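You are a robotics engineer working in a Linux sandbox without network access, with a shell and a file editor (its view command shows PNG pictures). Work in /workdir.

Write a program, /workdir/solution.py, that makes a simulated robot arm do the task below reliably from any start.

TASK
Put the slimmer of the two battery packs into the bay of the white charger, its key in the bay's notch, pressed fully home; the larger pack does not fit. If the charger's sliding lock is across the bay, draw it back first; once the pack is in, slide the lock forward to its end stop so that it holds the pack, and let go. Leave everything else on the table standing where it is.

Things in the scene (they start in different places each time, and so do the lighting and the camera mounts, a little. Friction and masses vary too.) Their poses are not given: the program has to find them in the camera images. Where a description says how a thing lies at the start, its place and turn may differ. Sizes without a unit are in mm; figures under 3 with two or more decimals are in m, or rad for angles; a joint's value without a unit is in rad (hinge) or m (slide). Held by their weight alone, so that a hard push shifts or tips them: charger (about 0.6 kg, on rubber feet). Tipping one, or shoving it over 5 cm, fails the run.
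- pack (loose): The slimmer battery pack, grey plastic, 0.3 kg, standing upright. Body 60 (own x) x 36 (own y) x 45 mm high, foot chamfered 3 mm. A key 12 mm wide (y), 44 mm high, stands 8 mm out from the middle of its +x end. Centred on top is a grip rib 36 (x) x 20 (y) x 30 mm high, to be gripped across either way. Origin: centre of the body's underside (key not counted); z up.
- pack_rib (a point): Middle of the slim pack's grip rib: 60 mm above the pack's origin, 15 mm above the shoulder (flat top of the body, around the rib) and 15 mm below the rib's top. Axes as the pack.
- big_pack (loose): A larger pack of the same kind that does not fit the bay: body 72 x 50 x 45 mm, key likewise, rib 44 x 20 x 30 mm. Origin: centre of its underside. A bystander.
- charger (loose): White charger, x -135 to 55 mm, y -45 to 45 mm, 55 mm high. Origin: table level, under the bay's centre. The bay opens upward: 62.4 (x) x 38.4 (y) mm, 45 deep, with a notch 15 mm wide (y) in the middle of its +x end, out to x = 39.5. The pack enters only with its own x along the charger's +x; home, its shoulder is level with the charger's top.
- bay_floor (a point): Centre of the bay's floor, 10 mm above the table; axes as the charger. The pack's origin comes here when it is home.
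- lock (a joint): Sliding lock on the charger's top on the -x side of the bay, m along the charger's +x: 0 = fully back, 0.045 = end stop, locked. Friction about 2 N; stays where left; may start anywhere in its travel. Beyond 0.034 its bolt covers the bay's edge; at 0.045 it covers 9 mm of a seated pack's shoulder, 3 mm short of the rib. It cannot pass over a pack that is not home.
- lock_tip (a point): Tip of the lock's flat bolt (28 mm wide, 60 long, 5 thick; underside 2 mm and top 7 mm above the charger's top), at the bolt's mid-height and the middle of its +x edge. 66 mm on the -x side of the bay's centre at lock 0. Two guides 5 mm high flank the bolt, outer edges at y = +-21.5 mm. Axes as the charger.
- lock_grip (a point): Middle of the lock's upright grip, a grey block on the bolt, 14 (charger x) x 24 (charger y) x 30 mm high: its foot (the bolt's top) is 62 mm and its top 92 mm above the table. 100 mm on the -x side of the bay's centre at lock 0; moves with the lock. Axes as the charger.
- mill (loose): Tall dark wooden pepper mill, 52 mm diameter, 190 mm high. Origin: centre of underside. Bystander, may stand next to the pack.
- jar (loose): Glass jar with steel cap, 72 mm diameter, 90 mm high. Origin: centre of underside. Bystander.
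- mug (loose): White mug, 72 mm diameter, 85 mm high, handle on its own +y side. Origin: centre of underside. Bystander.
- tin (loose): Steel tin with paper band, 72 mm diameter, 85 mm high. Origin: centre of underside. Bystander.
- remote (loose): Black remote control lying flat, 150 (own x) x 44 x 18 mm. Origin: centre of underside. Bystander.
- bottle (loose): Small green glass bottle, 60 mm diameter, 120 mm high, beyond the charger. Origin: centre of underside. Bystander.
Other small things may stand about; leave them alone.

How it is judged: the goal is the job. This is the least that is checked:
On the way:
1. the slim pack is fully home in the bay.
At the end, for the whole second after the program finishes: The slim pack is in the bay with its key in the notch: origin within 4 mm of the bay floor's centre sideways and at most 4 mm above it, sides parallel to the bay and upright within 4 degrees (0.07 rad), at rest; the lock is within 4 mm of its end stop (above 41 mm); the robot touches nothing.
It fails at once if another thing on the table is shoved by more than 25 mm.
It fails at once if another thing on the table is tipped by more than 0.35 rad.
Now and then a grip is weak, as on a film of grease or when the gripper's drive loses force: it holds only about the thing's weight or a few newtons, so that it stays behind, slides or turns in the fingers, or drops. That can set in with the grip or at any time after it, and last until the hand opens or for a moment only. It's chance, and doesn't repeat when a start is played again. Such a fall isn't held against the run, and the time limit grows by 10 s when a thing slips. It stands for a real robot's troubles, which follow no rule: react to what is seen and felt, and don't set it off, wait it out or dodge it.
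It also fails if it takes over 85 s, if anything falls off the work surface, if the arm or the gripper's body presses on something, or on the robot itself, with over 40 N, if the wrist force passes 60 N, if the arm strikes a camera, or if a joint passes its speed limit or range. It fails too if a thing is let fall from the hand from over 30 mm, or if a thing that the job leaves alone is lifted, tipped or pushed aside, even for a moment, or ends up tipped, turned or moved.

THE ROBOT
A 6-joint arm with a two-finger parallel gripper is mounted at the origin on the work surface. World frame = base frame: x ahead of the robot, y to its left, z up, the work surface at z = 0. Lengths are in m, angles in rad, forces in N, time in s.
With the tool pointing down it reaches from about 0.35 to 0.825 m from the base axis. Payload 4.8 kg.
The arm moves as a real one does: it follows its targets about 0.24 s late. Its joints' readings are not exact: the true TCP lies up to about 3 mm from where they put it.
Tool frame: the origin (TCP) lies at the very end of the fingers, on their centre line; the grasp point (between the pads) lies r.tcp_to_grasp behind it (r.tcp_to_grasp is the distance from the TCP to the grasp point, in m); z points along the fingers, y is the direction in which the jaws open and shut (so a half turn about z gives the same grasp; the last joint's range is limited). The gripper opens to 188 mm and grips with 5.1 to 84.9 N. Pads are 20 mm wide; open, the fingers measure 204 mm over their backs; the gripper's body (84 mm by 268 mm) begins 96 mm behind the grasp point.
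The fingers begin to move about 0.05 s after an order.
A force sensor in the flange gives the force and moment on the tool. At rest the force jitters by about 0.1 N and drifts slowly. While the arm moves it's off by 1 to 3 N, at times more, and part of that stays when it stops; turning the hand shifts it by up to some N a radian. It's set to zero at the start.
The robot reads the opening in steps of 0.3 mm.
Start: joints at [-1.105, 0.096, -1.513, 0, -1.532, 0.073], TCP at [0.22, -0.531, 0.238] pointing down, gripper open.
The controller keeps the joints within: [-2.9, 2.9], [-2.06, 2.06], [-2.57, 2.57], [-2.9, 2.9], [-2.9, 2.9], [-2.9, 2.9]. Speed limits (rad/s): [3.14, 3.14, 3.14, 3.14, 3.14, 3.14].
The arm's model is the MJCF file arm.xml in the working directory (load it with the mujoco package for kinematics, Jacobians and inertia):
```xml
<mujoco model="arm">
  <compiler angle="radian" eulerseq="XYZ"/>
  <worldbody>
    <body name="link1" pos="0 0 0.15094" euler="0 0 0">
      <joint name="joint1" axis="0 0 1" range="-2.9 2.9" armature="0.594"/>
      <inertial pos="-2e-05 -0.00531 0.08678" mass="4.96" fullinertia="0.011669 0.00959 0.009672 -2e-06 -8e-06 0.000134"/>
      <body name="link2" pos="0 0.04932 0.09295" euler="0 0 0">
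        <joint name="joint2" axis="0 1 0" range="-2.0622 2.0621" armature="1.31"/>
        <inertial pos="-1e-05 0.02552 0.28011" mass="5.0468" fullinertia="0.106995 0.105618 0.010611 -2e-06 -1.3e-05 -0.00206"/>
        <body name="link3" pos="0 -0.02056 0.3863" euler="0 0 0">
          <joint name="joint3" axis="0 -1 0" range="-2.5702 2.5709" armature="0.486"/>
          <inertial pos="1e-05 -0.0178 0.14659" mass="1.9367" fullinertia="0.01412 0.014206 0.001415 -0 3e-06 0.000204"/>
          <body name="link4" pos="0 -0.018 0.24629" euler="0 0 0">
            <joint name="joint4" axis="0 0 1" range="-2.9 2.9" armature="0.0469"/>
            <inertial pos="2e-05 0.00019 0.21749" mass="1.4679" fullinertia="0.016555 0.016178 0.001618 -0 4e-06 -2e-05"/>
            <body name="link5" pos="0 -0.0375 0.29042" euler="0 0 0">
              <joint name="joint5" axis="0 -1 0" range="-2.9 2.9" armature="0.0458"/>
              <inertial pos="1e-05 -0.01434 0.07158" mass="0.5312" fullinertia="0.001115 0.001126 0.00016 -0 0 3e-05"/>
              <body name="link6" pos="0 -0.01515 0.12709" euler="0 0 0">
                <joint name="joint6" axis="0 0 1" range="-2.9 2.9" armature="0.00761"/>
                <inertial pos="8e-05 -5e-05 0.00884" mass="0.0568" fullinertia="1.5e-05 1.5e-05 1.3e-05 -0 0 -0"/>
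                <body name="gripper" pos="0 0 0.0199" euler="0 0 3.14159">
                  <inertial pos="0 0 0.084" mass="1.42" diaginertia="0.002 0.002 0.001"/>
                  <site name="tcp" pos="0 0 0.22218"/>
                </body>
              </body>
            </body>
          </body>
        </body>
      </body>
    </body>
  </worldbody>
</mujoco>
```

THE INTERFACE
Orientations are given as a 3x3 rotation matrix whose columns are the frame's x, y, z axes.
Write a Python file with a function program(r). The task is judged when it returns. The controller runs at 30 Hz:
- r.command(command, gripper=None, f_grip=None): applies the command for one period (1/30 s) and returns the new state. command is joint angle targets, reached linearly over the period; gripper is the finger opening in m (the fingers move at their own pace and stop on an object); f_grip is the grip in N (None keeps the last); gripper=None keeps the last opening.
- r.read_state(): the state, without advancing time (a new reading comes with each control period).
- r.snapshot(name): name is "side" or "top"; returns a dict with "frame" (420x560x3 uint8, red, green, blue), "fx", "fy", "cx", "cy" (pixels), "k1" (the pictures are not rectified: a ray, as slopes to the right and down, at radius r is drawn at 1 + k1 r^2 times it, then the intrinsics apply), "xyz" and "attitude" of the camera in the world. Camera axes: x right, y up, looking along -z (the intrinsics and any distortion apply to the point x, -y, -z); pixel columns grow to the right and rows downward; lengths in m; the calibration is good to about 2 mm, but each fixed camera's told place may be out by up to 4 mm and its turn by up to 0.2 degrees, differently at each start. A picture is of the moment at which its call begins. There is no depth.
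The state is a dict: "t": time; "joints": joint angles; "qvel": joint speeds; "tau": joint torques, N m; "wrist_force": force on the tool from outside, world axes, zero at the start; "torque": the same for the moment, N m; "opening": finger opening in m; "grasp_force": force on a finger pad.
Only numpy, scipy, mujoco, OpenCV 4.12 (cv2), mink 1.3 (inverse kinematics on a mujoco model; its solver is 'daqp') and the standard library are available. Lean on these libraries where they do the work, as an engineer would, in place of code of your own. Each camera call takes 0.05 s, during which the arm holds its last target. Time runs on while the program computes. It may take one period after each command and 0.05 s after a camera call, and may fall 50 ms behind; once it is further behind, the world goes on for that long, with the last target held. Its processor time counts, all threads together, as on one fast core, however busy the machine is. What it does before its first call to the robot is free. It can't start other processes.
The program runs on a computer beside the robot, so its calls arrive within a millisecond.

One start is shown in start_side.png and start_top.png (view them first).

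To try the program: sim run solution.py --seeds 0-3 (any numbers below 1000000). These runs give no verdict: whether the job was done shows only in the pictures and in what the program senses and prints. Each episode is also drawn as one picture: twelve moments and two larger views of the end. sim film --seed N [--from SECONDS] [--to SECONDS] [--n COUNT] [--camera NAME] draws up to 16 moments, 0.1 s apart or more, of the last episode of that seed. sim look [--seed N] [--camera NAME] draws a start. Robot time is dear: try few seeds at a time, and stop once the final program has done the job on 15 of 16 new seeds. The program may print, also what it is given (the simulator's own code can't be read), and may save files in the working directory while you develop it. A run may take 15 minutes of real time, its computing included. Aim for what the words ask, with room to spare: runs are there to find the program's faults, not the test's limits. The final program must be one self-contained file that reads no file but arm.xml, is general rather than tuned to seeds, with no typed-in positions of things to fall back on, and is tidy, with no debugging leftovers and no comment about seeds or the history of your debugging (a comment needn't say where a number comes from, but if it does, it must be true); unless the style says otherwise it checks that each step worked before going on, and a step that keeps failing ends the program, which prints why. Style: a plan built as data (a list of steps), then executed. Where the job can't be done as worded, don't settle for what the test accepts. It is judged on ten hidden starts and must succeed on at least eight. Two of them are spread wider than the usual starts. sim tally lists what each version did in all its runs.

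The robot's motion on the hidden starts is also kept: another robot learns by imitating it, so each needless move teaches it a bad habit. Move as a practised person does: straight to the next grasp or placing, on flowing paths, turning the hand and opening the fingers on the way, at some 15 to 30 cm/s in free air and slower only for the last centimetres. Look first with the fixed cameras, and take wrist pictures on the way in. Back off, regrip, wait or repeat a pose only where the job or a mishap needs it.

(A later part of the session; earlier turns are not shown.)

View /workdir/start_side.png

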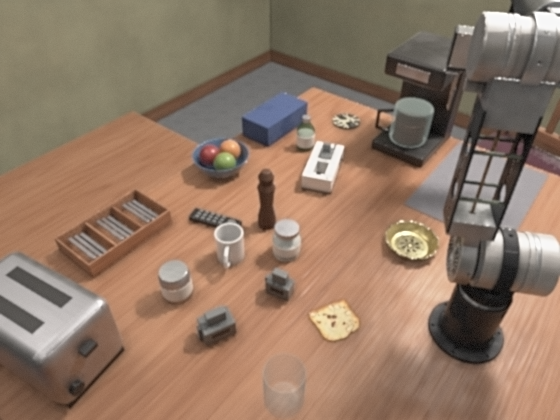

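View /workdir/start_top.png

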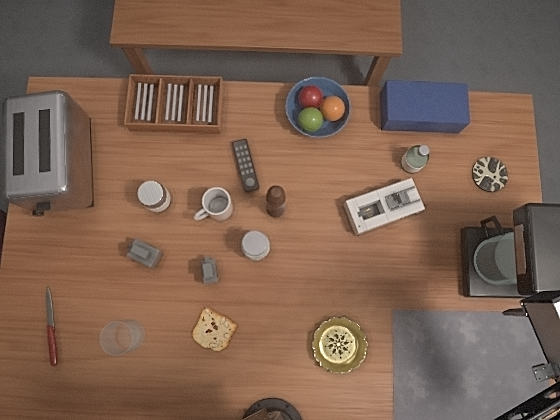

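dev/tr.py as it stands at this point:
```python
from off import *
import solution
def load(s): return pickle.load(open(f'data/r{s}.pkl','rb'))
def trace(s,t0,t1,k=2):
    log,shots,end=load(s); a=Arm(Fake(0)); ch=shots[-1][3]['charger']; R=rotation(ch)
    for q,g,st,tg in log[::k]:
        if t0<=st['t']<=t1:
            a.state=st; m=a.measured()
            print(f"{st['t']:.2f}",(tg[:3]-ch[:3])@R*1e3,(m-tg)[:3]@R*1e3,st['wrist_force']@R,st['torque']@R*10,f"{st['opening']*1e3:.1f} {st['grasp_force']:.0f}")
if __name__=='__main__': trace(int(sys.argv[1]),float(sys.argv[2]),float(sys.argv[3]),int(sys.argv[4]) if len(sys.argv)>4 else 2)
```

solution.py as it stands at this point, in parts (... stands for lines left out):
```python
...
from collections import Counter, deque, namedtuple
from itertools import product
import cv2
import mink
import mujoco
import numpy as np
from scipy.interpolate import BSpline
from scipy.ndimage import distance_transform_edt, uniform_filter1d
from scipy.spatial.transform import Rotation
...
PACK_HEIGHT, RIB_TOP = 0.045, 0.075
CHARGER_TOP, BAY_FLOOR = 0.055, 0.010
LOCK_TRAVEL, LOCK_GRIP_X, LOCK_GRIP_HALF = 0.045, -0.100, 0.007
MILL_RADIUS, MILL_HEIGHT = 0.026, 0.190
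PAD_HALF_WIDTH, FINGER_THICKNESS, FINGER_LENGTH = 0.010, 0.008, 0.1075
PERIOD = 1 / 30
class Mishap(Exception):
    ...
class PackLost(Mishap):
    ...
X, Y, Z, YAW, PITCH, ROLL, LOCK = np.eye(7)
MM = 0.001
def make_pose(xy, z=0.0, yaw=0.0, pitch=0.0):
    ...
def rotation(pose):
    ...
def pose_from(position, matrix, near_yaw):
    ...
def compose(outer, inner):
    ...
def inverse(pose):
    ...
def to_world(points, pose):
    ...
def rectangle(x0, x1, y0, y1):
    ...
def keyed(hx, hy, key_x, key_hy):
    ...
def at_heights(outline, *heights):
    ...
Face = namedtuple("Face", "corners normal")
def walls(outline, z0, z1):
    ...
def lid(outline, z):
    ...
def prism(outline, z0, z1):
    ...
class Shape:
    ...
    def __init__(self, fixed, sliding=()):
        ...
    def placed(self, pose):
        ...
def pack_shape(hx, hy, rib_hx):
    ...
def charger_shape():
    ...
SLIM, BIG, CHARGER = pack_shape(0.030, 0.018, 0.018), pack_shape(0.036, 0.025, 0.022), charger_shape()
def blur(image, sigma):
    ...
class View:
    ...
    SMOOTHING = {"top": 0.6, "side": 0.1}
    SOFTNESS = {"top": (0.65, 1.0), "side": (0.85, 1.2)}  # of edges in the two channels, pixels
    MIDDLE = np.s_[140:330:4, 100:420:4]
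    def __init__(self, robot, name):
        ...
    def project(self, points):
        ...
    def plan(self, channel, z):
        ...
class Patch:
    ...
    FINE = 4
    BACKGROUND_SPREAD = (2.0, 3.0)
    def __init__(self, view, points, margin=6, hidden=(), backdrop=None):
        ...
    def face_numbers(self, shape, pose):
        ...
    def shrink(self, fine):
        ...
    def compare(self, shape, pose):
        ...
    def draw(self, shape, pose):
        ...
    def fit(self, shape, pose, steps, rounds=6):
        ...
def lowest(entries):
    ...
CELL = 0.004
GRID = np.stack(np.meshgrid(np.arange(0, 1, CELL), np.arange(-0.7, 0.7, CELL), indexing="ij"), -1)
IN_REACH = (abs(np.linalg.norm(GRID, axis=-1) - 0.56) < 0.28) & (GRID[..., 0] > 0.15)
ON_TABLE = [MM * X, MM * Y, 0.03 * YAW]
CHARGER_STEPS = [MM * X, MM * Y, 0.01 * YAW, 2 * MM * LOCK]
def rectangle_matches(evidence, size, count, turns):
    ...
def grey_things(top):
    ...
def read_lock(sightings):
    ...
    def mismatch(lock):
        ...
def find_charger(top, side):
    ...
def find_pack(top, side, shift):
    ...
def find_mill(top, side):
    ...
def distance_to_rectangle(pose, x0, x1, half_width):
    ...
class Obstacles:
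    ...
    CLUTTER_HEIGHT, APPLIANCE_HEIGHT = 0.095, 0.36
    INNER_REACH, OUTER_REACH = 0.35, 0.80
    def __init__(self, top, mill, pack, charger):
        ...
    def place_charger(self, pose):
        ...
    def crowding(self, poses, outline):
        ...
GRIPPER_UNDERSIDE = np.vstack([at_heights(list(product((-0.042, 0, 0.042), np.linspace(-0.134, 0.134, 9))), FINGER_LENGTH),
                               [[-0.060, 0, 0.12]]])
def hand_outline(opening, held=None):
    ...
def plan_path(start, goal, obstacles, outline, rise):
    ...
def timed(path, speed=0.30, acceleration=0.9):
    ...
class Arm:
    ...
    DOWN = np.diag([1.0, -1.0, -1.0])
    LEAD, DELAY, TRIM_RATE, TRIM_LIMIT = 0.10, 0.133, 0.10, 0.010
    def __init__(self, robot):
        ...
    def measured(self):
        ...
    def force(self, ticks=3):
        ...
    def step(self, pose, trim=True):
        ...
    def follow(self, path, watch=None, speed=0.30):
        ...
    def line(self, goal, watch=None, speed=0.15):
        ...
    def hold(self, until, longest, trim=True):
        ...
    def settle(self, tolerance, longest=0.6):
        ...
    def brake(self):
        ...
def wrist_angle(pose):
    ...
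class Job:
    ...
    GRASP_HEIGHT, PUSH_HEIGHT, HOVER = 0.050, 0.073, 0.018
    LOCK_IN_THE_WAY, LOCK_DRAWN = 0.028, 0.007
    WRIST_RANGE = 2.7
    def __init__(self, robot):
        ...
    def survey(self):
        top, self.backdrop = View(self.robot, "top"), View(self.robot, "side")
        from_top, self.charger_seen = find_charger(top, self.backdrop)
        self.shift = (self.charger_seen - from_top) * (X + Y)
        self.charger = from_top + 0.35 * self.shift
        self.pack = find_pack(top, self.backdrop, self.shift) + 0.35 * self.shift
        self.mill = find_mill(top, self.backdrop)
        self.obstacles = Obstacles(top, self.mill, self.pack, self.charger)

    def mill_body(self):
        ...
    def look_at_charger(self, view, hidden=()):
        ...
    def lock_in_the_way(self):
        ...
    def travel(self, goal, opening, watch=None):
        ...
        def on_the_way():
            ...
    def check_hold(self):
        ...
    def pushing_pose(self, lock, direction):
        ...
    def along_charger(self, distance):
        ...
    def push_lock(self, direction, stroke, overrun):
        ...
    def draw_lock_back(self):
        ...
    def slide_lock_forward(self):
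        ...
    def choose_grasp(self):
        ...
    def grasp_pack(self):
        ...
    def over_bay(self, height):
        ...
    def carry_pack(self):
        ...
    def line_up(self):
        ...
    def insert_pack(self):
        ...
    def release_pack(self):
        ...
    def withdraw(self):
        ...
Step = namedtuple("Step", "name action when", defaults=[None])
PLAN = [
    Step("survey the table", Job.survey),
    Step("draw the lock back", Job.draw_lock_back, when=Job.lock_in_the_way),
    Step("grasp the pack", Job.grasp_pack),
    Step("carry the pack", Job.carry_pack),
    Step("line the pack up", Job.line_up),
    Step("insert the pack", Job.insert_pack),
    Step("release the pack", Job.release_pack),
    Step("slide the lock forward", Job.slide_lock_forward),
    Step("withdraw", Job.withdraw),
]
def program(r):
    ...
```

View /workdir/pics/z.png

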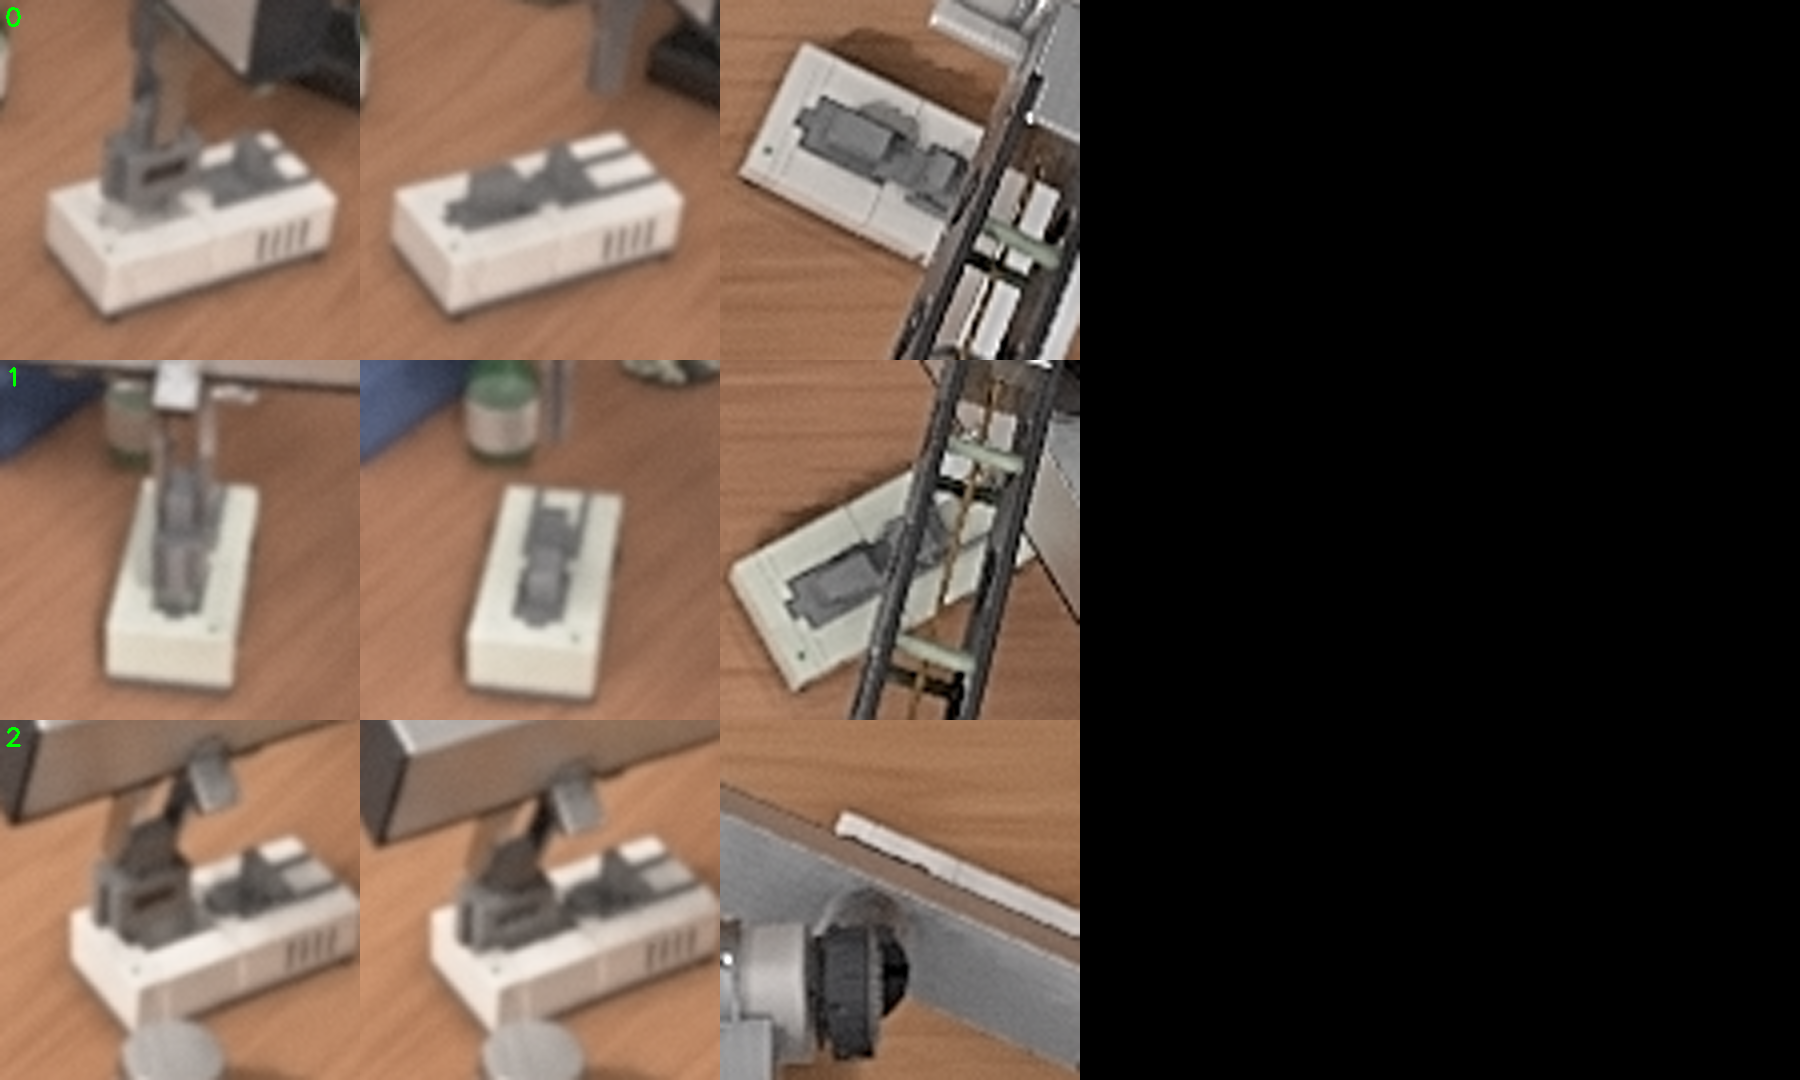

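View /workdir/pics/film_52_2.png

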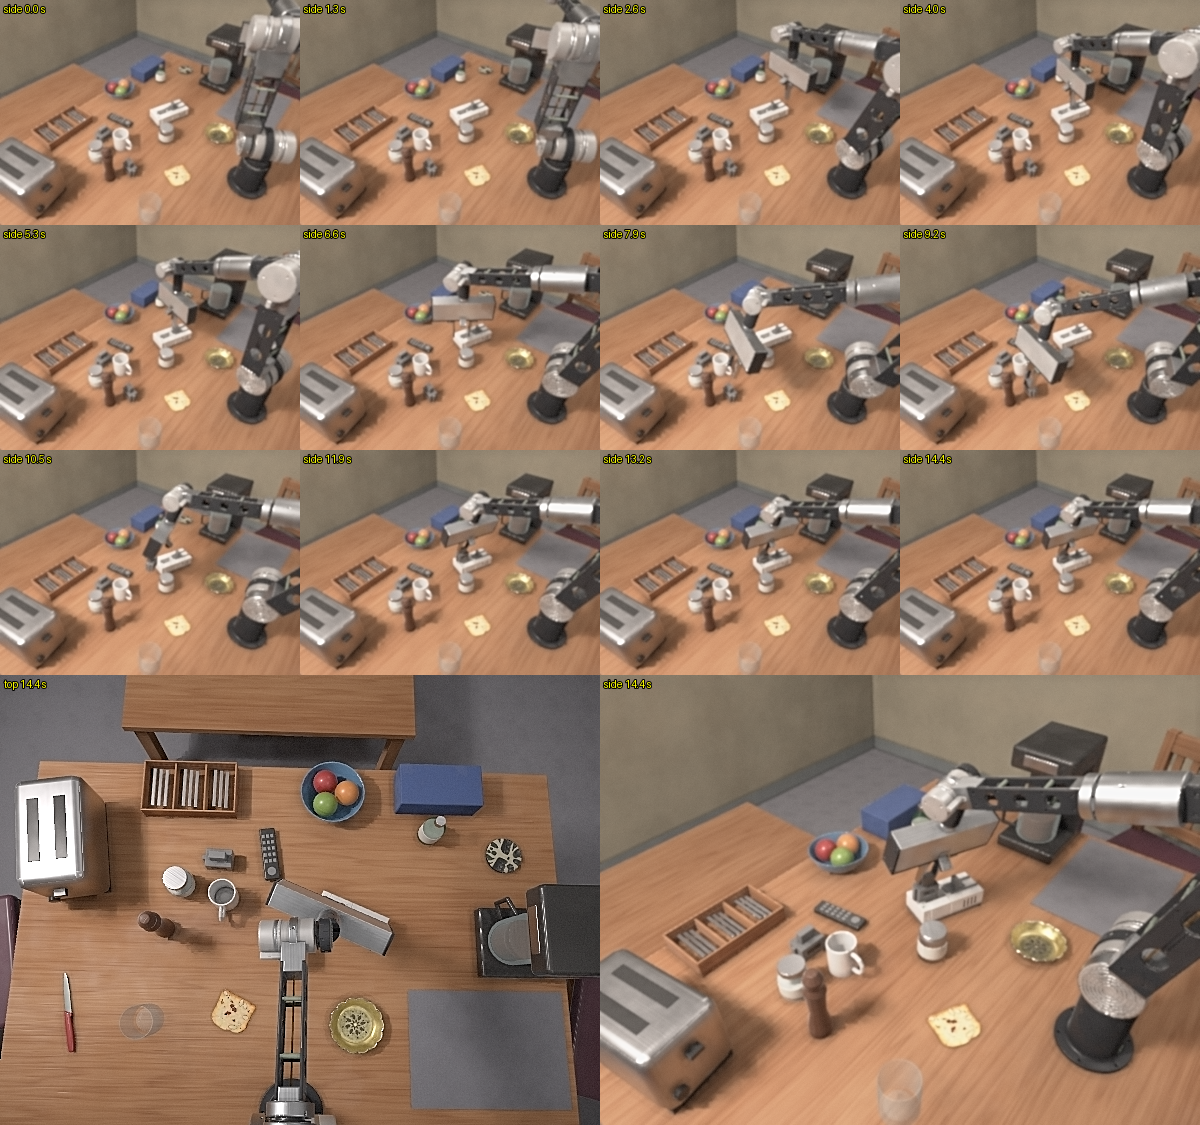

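```bash
cd /workdir; python -c "import matplotlib" ; cat > dev/id.py <<'E'
from tr import *
from scipy.optimize import least_squares
def series(log):
    t=np.array([l[2]['t'] for l in log]);U=np.array([l[0] for l in log]);M=np.array([l[2]['joints'] for l in log]);T=np.array([l[2]['tau'] for l in log]);V=np.array([l[2]['qvel'] for l in log])
    g=np.arange(t[0]-.1,t[-1],1/150); tt=np.ravel(np.column_stack([t-1/30+1e-6,t])); UU=np.stack([np.vstack([U[:1],U[:-1]]),U],1).reshape(-1,6)
    return t,g,np.column_stack([np.interp(g,tt,u) for u in UU.T]),M,T,V
from scipy.signal import lfilter
def lin(p,t,g,u):
    y=np.interp(g-p[0],g,u)-u[0]
    for tau in p[1:3]:
        a=1-np.exp(-1/150/abs(tau)); y=lfilter([a],[1,a-1],y)
    return np.interp(t,g,y+u[0])
if __name__=='__main__':
  D=[series(load(s)[0]) for s in (0,1,2)]
  im=np.full((1500,1900,3),255,np.uint8)
  for j in range(6):
    r=least_squares(lambda p:np.concatenate([lin(p,t,g,U[:,j])-M[:,j]-p[3]*np.tanh(V[:,j]/.01) for t,g,U,M,T,V in D]),[.08,.12,.03,0],x_scale=.01); print(j,r.x*1e3,r.fun.std()*1e3)
    t,g,U,M,T,V=D[0]; e=M[:,j]-lin([.09,.12,.03],t,g,U[:,j]) if 0 else M[:,j]-lin(r.x,t,g,U[:,j])
    y0=125+250*j; cv2.line(im,(0,y0),(1900,y0),(200,200,200))
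    for y,c in ((e*1e4,(0,0,255)),(np.tanh(V[:,j]*5)*100,(255,0,0)),((T[:,j]-T[:,j].mean())*[10,4,6,30,30,100][j],(0,150,0))):
        cv2.polylines(im,[np.int32(np.column_stack([t*125,y0-y]))],0,c)
  for k in range(15): cv2.line(im,(k*125,0),(k*125,1500),(230,230,230))
  cv2.imwrite('pics/z.png',im)
E
python dev/id.py
```

View /workdir/pics/z.png

```text
0 [96.5 71.  71.   1.2] 2.0002025400798664
1 [69.5 86.2 86.2  1.5] 1.9025251204889906
2 [ 73.8 127.5  41.9   1.5] 1.9433345770662491
3 [ 71.6 143.1  28.7   1.5] 2.4646625343884665
4 [100.8 138.8   0.    0.7] 3.005392963055788
5 [54.6 90.1 90.1  1. ] 3.0024313026102996
Traceback (most recent call last):
  File "<string>", line 1, in <module>
    import matplotlib
ModuleNotFoundError: No module named 'matplotlib'
```

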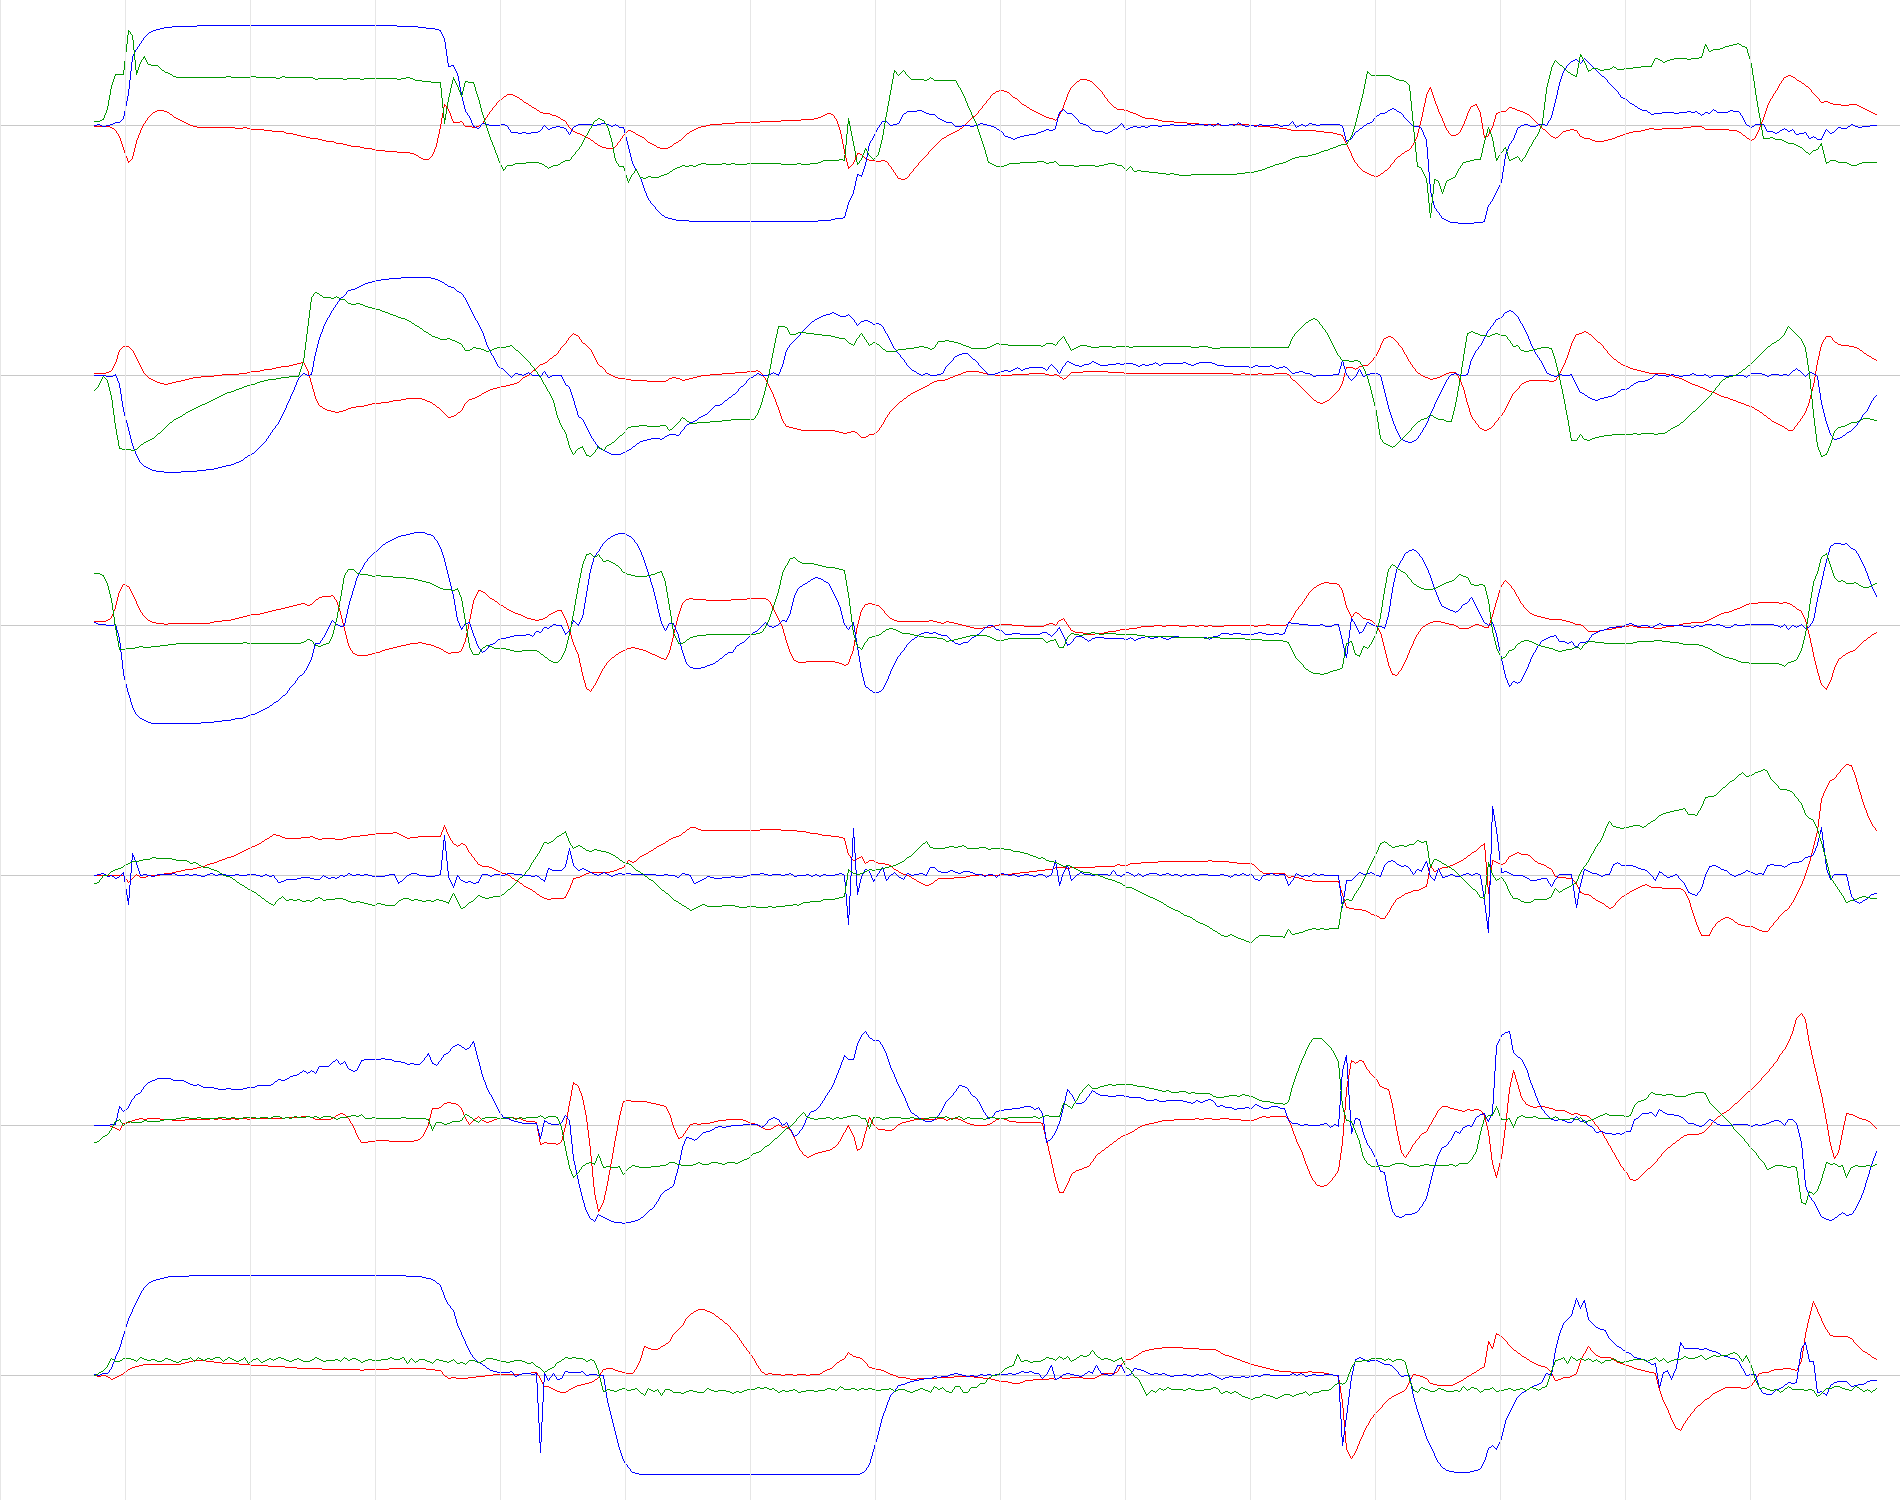

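```bash
cd /workdir; cat > dev/ih.py <<'E'
from tr import *
def show(p,shape,pose,S=290):
    p.compare(shape,pose); d=p.draw(shape,pose).reshape(2,*p.size)
    f=lambda a:cv2.resize(np.clip(a,0,255).astype(np.uint8),(S,S),interpolation=cv2.INTER_CUBIC)
    return np.hstack([f(p.image[0]*12*(.6+.4*p.visible)),f(d[0]*12),f(p.image[1]*20+50),f(d[1]*20+50)])
if __name__=='__main__':
  rows=[]
  for s in (0,1,2):
    log,shots,end=load(s); back=View(Fake(shot=shots[1][2]),'side'); n,st,d,J=shots[2]; view=View(Fake(shot=d),'side')
    a=Arm(Fake(0)); a.state=st; hand=a.measured(); off=(J['charger_seen']-J['charger'])*(X+Y); e=compose(hand,J['held'])+off
    fingers = at_heights(rectangle(-0.020, 0.020, -0.020, 0.020), 0.050, 0.12)
    for b in (back,None):
      patch=Patch(view,SLIM.placed(e),9,[to_world(fingers,e)],b)
      R=[patch.fit(SLIM,compose(e,dx*MM*X),ON_TABLE[:2],10) for dx in (-8,0,8,16)]
      print(s,[(round(float(m)),compose(inverse(e),p)[:2]*1e3) for m,p in R])
      rows.append(show(patch,SLIM,lowest(R)[1],220))
  cv2.imwrite('pics/z.png',np.hstack([np.vstack(rows[::2]),np.vstack(rows[1::2])]))
E
python dev/ih.py; python dev/tr.py 2 8.3 9.6
```

View /workdir/pics/z.png

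```text
0 [(112, array([-0.2,  2.8])), (114, array([-0.2,  2.7])), (112, array([-0.2,  2.5])), (112, array([-0.1,  2.6]))]
0 [(278, array([-0.9,  2.3])), (277, array([-1.2,  1.7])), (278, array([-0.4,  3. ])), (275, array([-0.4,  2.9]))]
1 [(103, array([1.2, 1.6])), (103, array([2.8, 1.4])), (104, array([6.8, 2.2])), (105, array([7. , 2.2]))]
1 [(407, array([-1.3,  2.2])), (407, array([3.5, 2.7])), (387, array([25.7,  4.3])), (386, array([26. ,  4.1]))]
2 [(387, array([ 2.7, -1. ])), (389, array([3.1, 0. ])), (385, array([ 3.5, -0.2])), (387, array([ 3.3, -0.3]))]
2 [(448, array([ 3. , -0.7])), (447, array([ 3.3, -0.2])), (449, array([ 3.5, -0.2])), (448, array([ 3.2, -0.5]))]
8.33 [307.5 224.   58.6] [ 2.4 -2.5 17.1] [1.4 2.8 1. ] [-0.8  4.3 -0. ] 61.9 0
8.40 [307.5 224.   56.1] [ 2.2 -1.6 10.5] [ 1.4  2.4 -0.3] [-0.7  4.7  0.1] 61.9 0
8.47 [307.5 224.1  55. ] [ 1.7 -0.7  5.2] [0.3 1.5 0.1] [-0.7  4.5  0. ] 61.9 0
8.53 [307.5 224.1  54.9] [1.2 0.  1.1] [1.4 2.5 0.4] [-0.8  4.5  0. ] 61.9 0
8.60 [307.5 224.1  54.9] [ 0.7  0.6 -1.4] [ 0.8  2.6 -0.3] [-0.7  4.5  0.1] 61.0 0
8.67 [307.5 224.1  54.9] [ 0.3  0.8 -2.6] [1.1 2.9 0.7] [-0.8  4.4  0.1] 50.6 0
8.73 [307.5 224.1  54.9] [ 0.1  1.3 -3.2] [-0.1  8.8  0.3] [-4.5  1.2 -1.5] 36.0 11
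8.80 [307.5 224.1  55.4] [-0.1  0.6 -3.6] [1.2 3.4 3. ] [1.1 0.8 0.5] 35.7 40
8.87 [307.5 224.   57.5] [-0.1  0.6 -5.8] [2.1 4.3 4.4] [ 3.2 -0.8  0.9] 35.7 40
8.93 [307.5 224.   61.5] [-0.2  0.5 -9.7] [2.5 4.3 3.5] [ 4.  -0.9  1.1] 35.7 40
9.00 [307.4 224.   67.7] [ -2.3   1.  -15.8] [ 1.   3.7 -3.4] [-1.7  6.7 -0. ] 35.7 40
9.07 [307.4 224.   76.8] [ -5.5   1.7 -22.9] [ 0.7  2.6 -4.9] [-1.4  7.2  0.1] 35.7 40
9.13 [307.3 223.9  89.5] [ -6.7   1.6 -29. ] [-1.2  3.2 -6.8] [-0.4  8.1  0.4] 35.7 40
9.20 [306.8 223.5 106.1] [ -5.    0.8 -33.7] [ 2.1  2.1 -6.8] [-1.3  6.9  0.1] 35.7 40
9.27 [305.6 222.7 124.2] [ -2.9   0.7 -36.9] [ 0.7  2.3 -5.7] [-1.3  6.8 -0. ] 35.7 40
9.33 [303.4 221.  141.3] [ -0.2   1.8 -36.7] [ 1.4  1.8 -3.8] [-0.8  6.9  0.1] 35.7 40
9.40 [299.7 218.3 155.5] [  3.9   3.5 -32.2] [ 2.1  3.2 -1.6] [-0.9  6.1  0. ] 35.7 40
9.47 [294.1 214.1 166.2] [  9.2   6.6 -25.4] [ 2.1  2.1 -2.6] [-0.7  6.   0.1] 35.7 40
9.53 [286.  208.1 173.9] [ 15.   10.6 -18.5] [ 2.   3.4 -2.7] [0.8 4.5 0.4] 35.7 40
9.60 [275.6 200.4 179.2] [ 19.8  13.8 -12.9] [ 0.3  1.9 -3.1] [-0.1  5.5  0.3] 35.7 40
```

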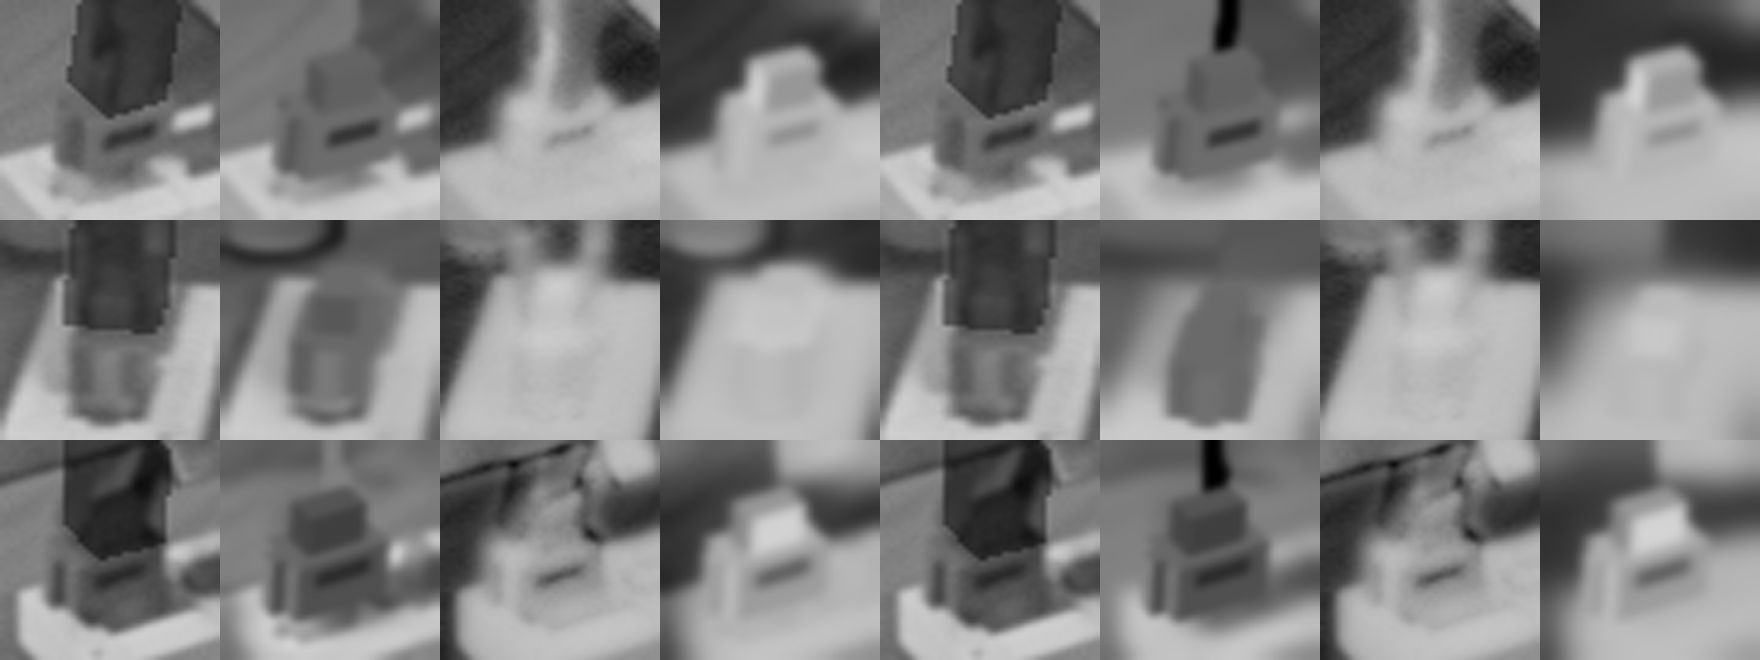

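```bash
cd /workdir; cat > dev/ih2.py <<'E'
from ih import *
rows=[]
log,shots,end=load(2); back=View(Fake(shot=shots[1][2]),'side'); n,st,d,J=shots[2]
for d,st in ((d,st),(end[0],log[-1][2])):
    view=View(Fake(shot=d),'side')
    a=Arm(Fake(0)); a.state=st; hand=a.measured(); off=(J['charger_seen']-J['charger'])*(X+Y); e=compose(hand,J['held'])+off
    fingers = at_heights(rectangle(-0.020, 0.020, -0.015, 0.015), 0.055, 0.12)
    c=J['charger_seen']
    m,c2=Patch(view,CHARGER.placed(c),hidden=[BIG.placed(e),to_world(fingers,e)]).fit(CHARGER,c,CHARGER_STEPS,10); print('charger',(c2-c)*1e3,c2[6])
    patch=Patch(view,SLIM.placed(e),5,[to_world(fingers,e)],back)
    for steps in (ON_TABLE[:2],ON_TABLE,ON_TABLE+[.03*PITCH,.03*ROLL]):
        m,p=patch.fit(SLIM,e,steps,15); print(m,compose(inverse(c),p)*1e3)
    c0=view.project(e[:3]).astype(int); f=cv2.resize(d['frame'][c0[1]-35:c0[1]+25,c0[0]-30:c0[0]+40,::-1],None,fx=12,fy=12,interpolation=cv2.INTER_LANCZOS4); g=f.copy()
    for sh,q,col in ((SLIM,p,(0,255,0)),(CHARGER,c,(255,0,0))):
        px=np.int32((view.project(sh.placed(q))-c0+[30.5,35.5])*12)
        for sp,nn,cc in zip(sh.spans,sh.normals,sh.centres):
            if ((view.eye-q[:3])@rotation(q)-cc)@nn>0: cv2.polylines(g,[px[sp]],1,col)
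    rows.append(np.hstack([f,g]))
cv2.imwrite('pics/z.png',np.vstack(rows))
E
python dev/ih2.py
```

View /workdir/pics/z.png

```text
charger [-0.6  1.2  0.  -1.3  0.   0.  -1. ] 0.008048802063509561
298.5149 [ 3.1 -1.5 73.6 -2.3  1.7 -1.4  0. ]
294.98257 [  1.9  -1.2  73.6 -91.4   1.7  -1.4   0. ]
275.6747 [  -0.6  -10.2   73.6   -4.4   65.3 -177.7    0. ]
charger [-0.4  2.7  0.  22.8  0.   0.  -2.3] 0.006733359696248589
277.26227 [-1.6 -1.8 54.8 -4.  -4.9 -5.6  0. ]
247.87129 [  -5.    -2.9   54.8 -207.2   -4.9   -5.6    0. ]
235.54988 [   1.    -2.    54.8  -66.2 -162.9   76.4    0. ]
```

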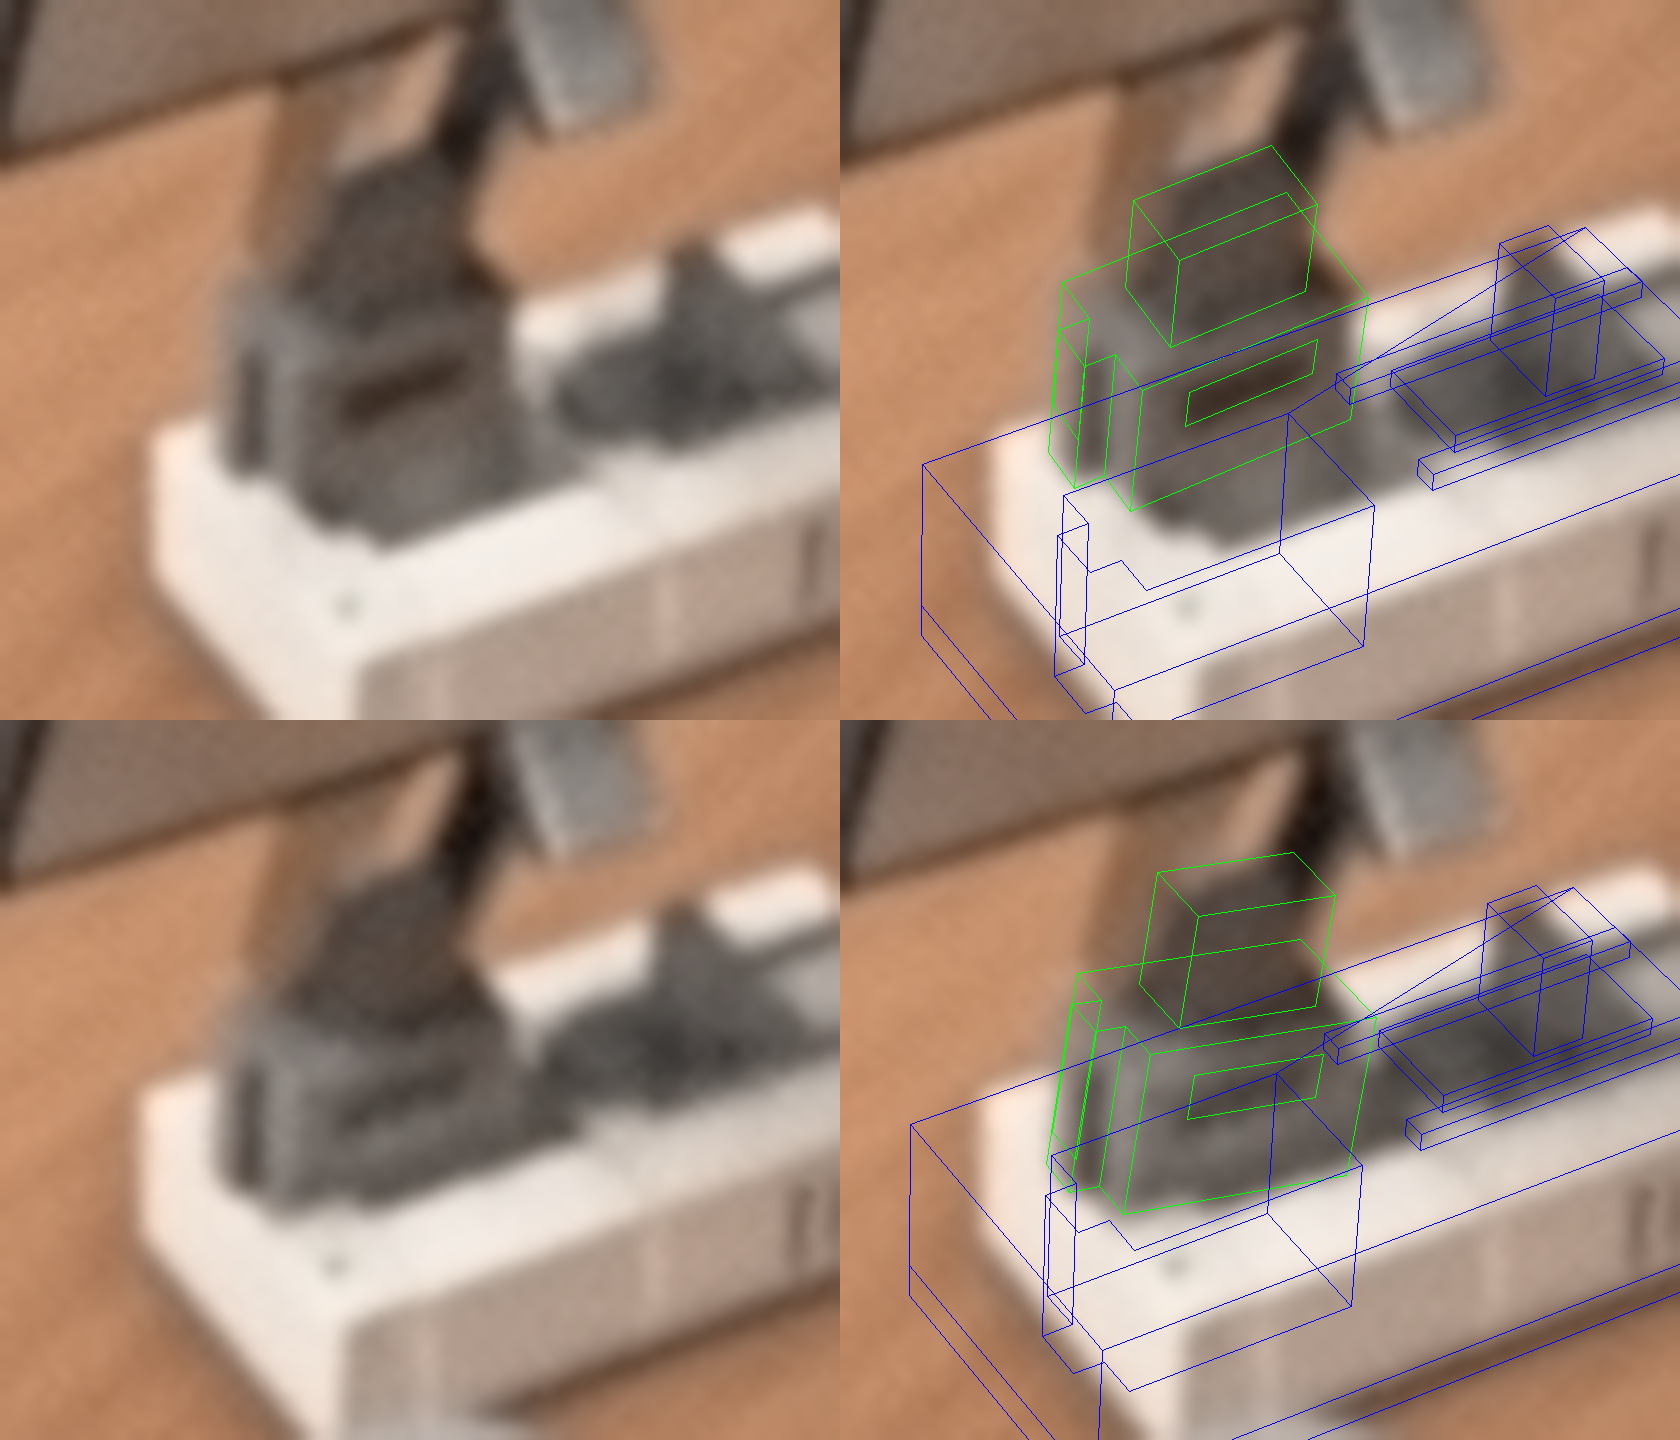

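```bash
cd /workdir; sim film --seed 2 --from 3.0 --to 6.0 --n 16 --camera side; python dev/tr.py 2 1.6 2.9 3; cat > dev/x.py <<'E'
from tr import *
for s in (0,1,2):
    log,shots,end=load(s); c=shots[2][3]['charger_seen']
    for d in (shots[1][2],shots[2][2],end[0]):
        v=View(Fake(shot=d),'side'); P=Patch(v,CHARGER.placed(c),12)
        m,p=lowest(P.fit(CHARGER,compose(c,dx*X)+l*LOCK,CHARGER_STEPS,10) for dx in (0,-.015) for l in (.01,.035)); print(s,compose(inverse(c),p)[:4]*1e3,p[6])
E
python dev/x.py
```

```text
picture: /workdir/pics/part_0_2.png
1.63 [-333.5  138.3  191.6] [-37.5  -2.3  10.1] [-1.4 -0.6 -0.9] [ 0.3 -0.2  0.3] 2.4 0
1.73 [-305.1  136.6  184.7] [-37.1   0.4  10. ] [-1.6  0.2 -0.7] [ 0.2 -0.   0.1] 0.6 0
1.83 [-277.   132.6  177.7] [-36.3   4.2   9.9] [-0.6 -1.1 -1. ] [0.2 0.  0.2] 0.6 0
1.93 [-249.4  126.2  170.7] [-35.2   9.3   9.6] [-2.2  2.8 -0.4] [ 0.2 -0.1  0.1] 0.6 0
2.03 [-222.4  117.4  163.8] [-34.8  12.8   9.4] [-0.5  1.2 -0.2] [ 0.4 -0.1  0.1] 0.6 0
2.13 [-196.2  106.5  156.9] [-34.5  15.7   9.3] [-0.6  0.5 -1.7] [-0.1  0.   0.2] 0.6 0
2.23 [-170.7   93.7  150.1] [-34.   17.4  11. ] [-0.4  1.8 -0.5] [ 0.2 -0.1  0.1] 0.6 0
2.33 [-146.1   79.3  143.3] [-32.8  21.    8.9] [-0.4  0.1 -1.6] [ 0.2 -0.1  0.3] 0.6 0
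2.43 [-122.2   63.7  136.6] [-31.2  23.6   7.4] [-1.7  2.   0.3] [ 0.1 -0.2  0.3] 0.6 0
2.53 [-98.9  47.2 129.6] [-29.8  24.5   7.6] [-1.6  0.8  0.7] [ 0.2 -0.1  0.2] 0.6 0
2.63 [-76.7  30.5 121.8] [-28.   24.5   8.7] [-2.6  0.3  0.5] [ 0.1 -0.4  0.2] 0.6 0
2.73 [-57.7  15.7 112.8] [-24.6  22.   10.3] [ 0.7 -0.4 -2.3] [-0.1 -0.6  0.3] 0.6 0
2.83 [-45.2   5.8 102.2] [-17.3  14.7  12.6] [-0.4  2.5 -1.5] [-0.  -0.9  0.3] 0.6 0
0 [-0.1  0.2  0.  -1.4] 0.01684897468372193
0 [-0.2 -0.   0.  -4.8] 0.01726563385468903
0 [ 8.3 -5.   0.  -4.4] 0.04616431476326479
1 [ 0.  -0.   0.   1.2] 0.005481460725379479
1 [ 0.1 -0.2  0.  -1.1] 0.0312895344607052
1 [10.2  2.8  0.  -7.4] 0.035521713027288175
2 [-0.2  0.1  0.   0.6] 0.036420423936143316
2 [-21.5  -1.3   0.  -15.6] 0.03183274332951754
2 [-21.3  -0.6   0.   -9.7] 0.032411336970154775
```

View /workdir/pics/part_0_2.png

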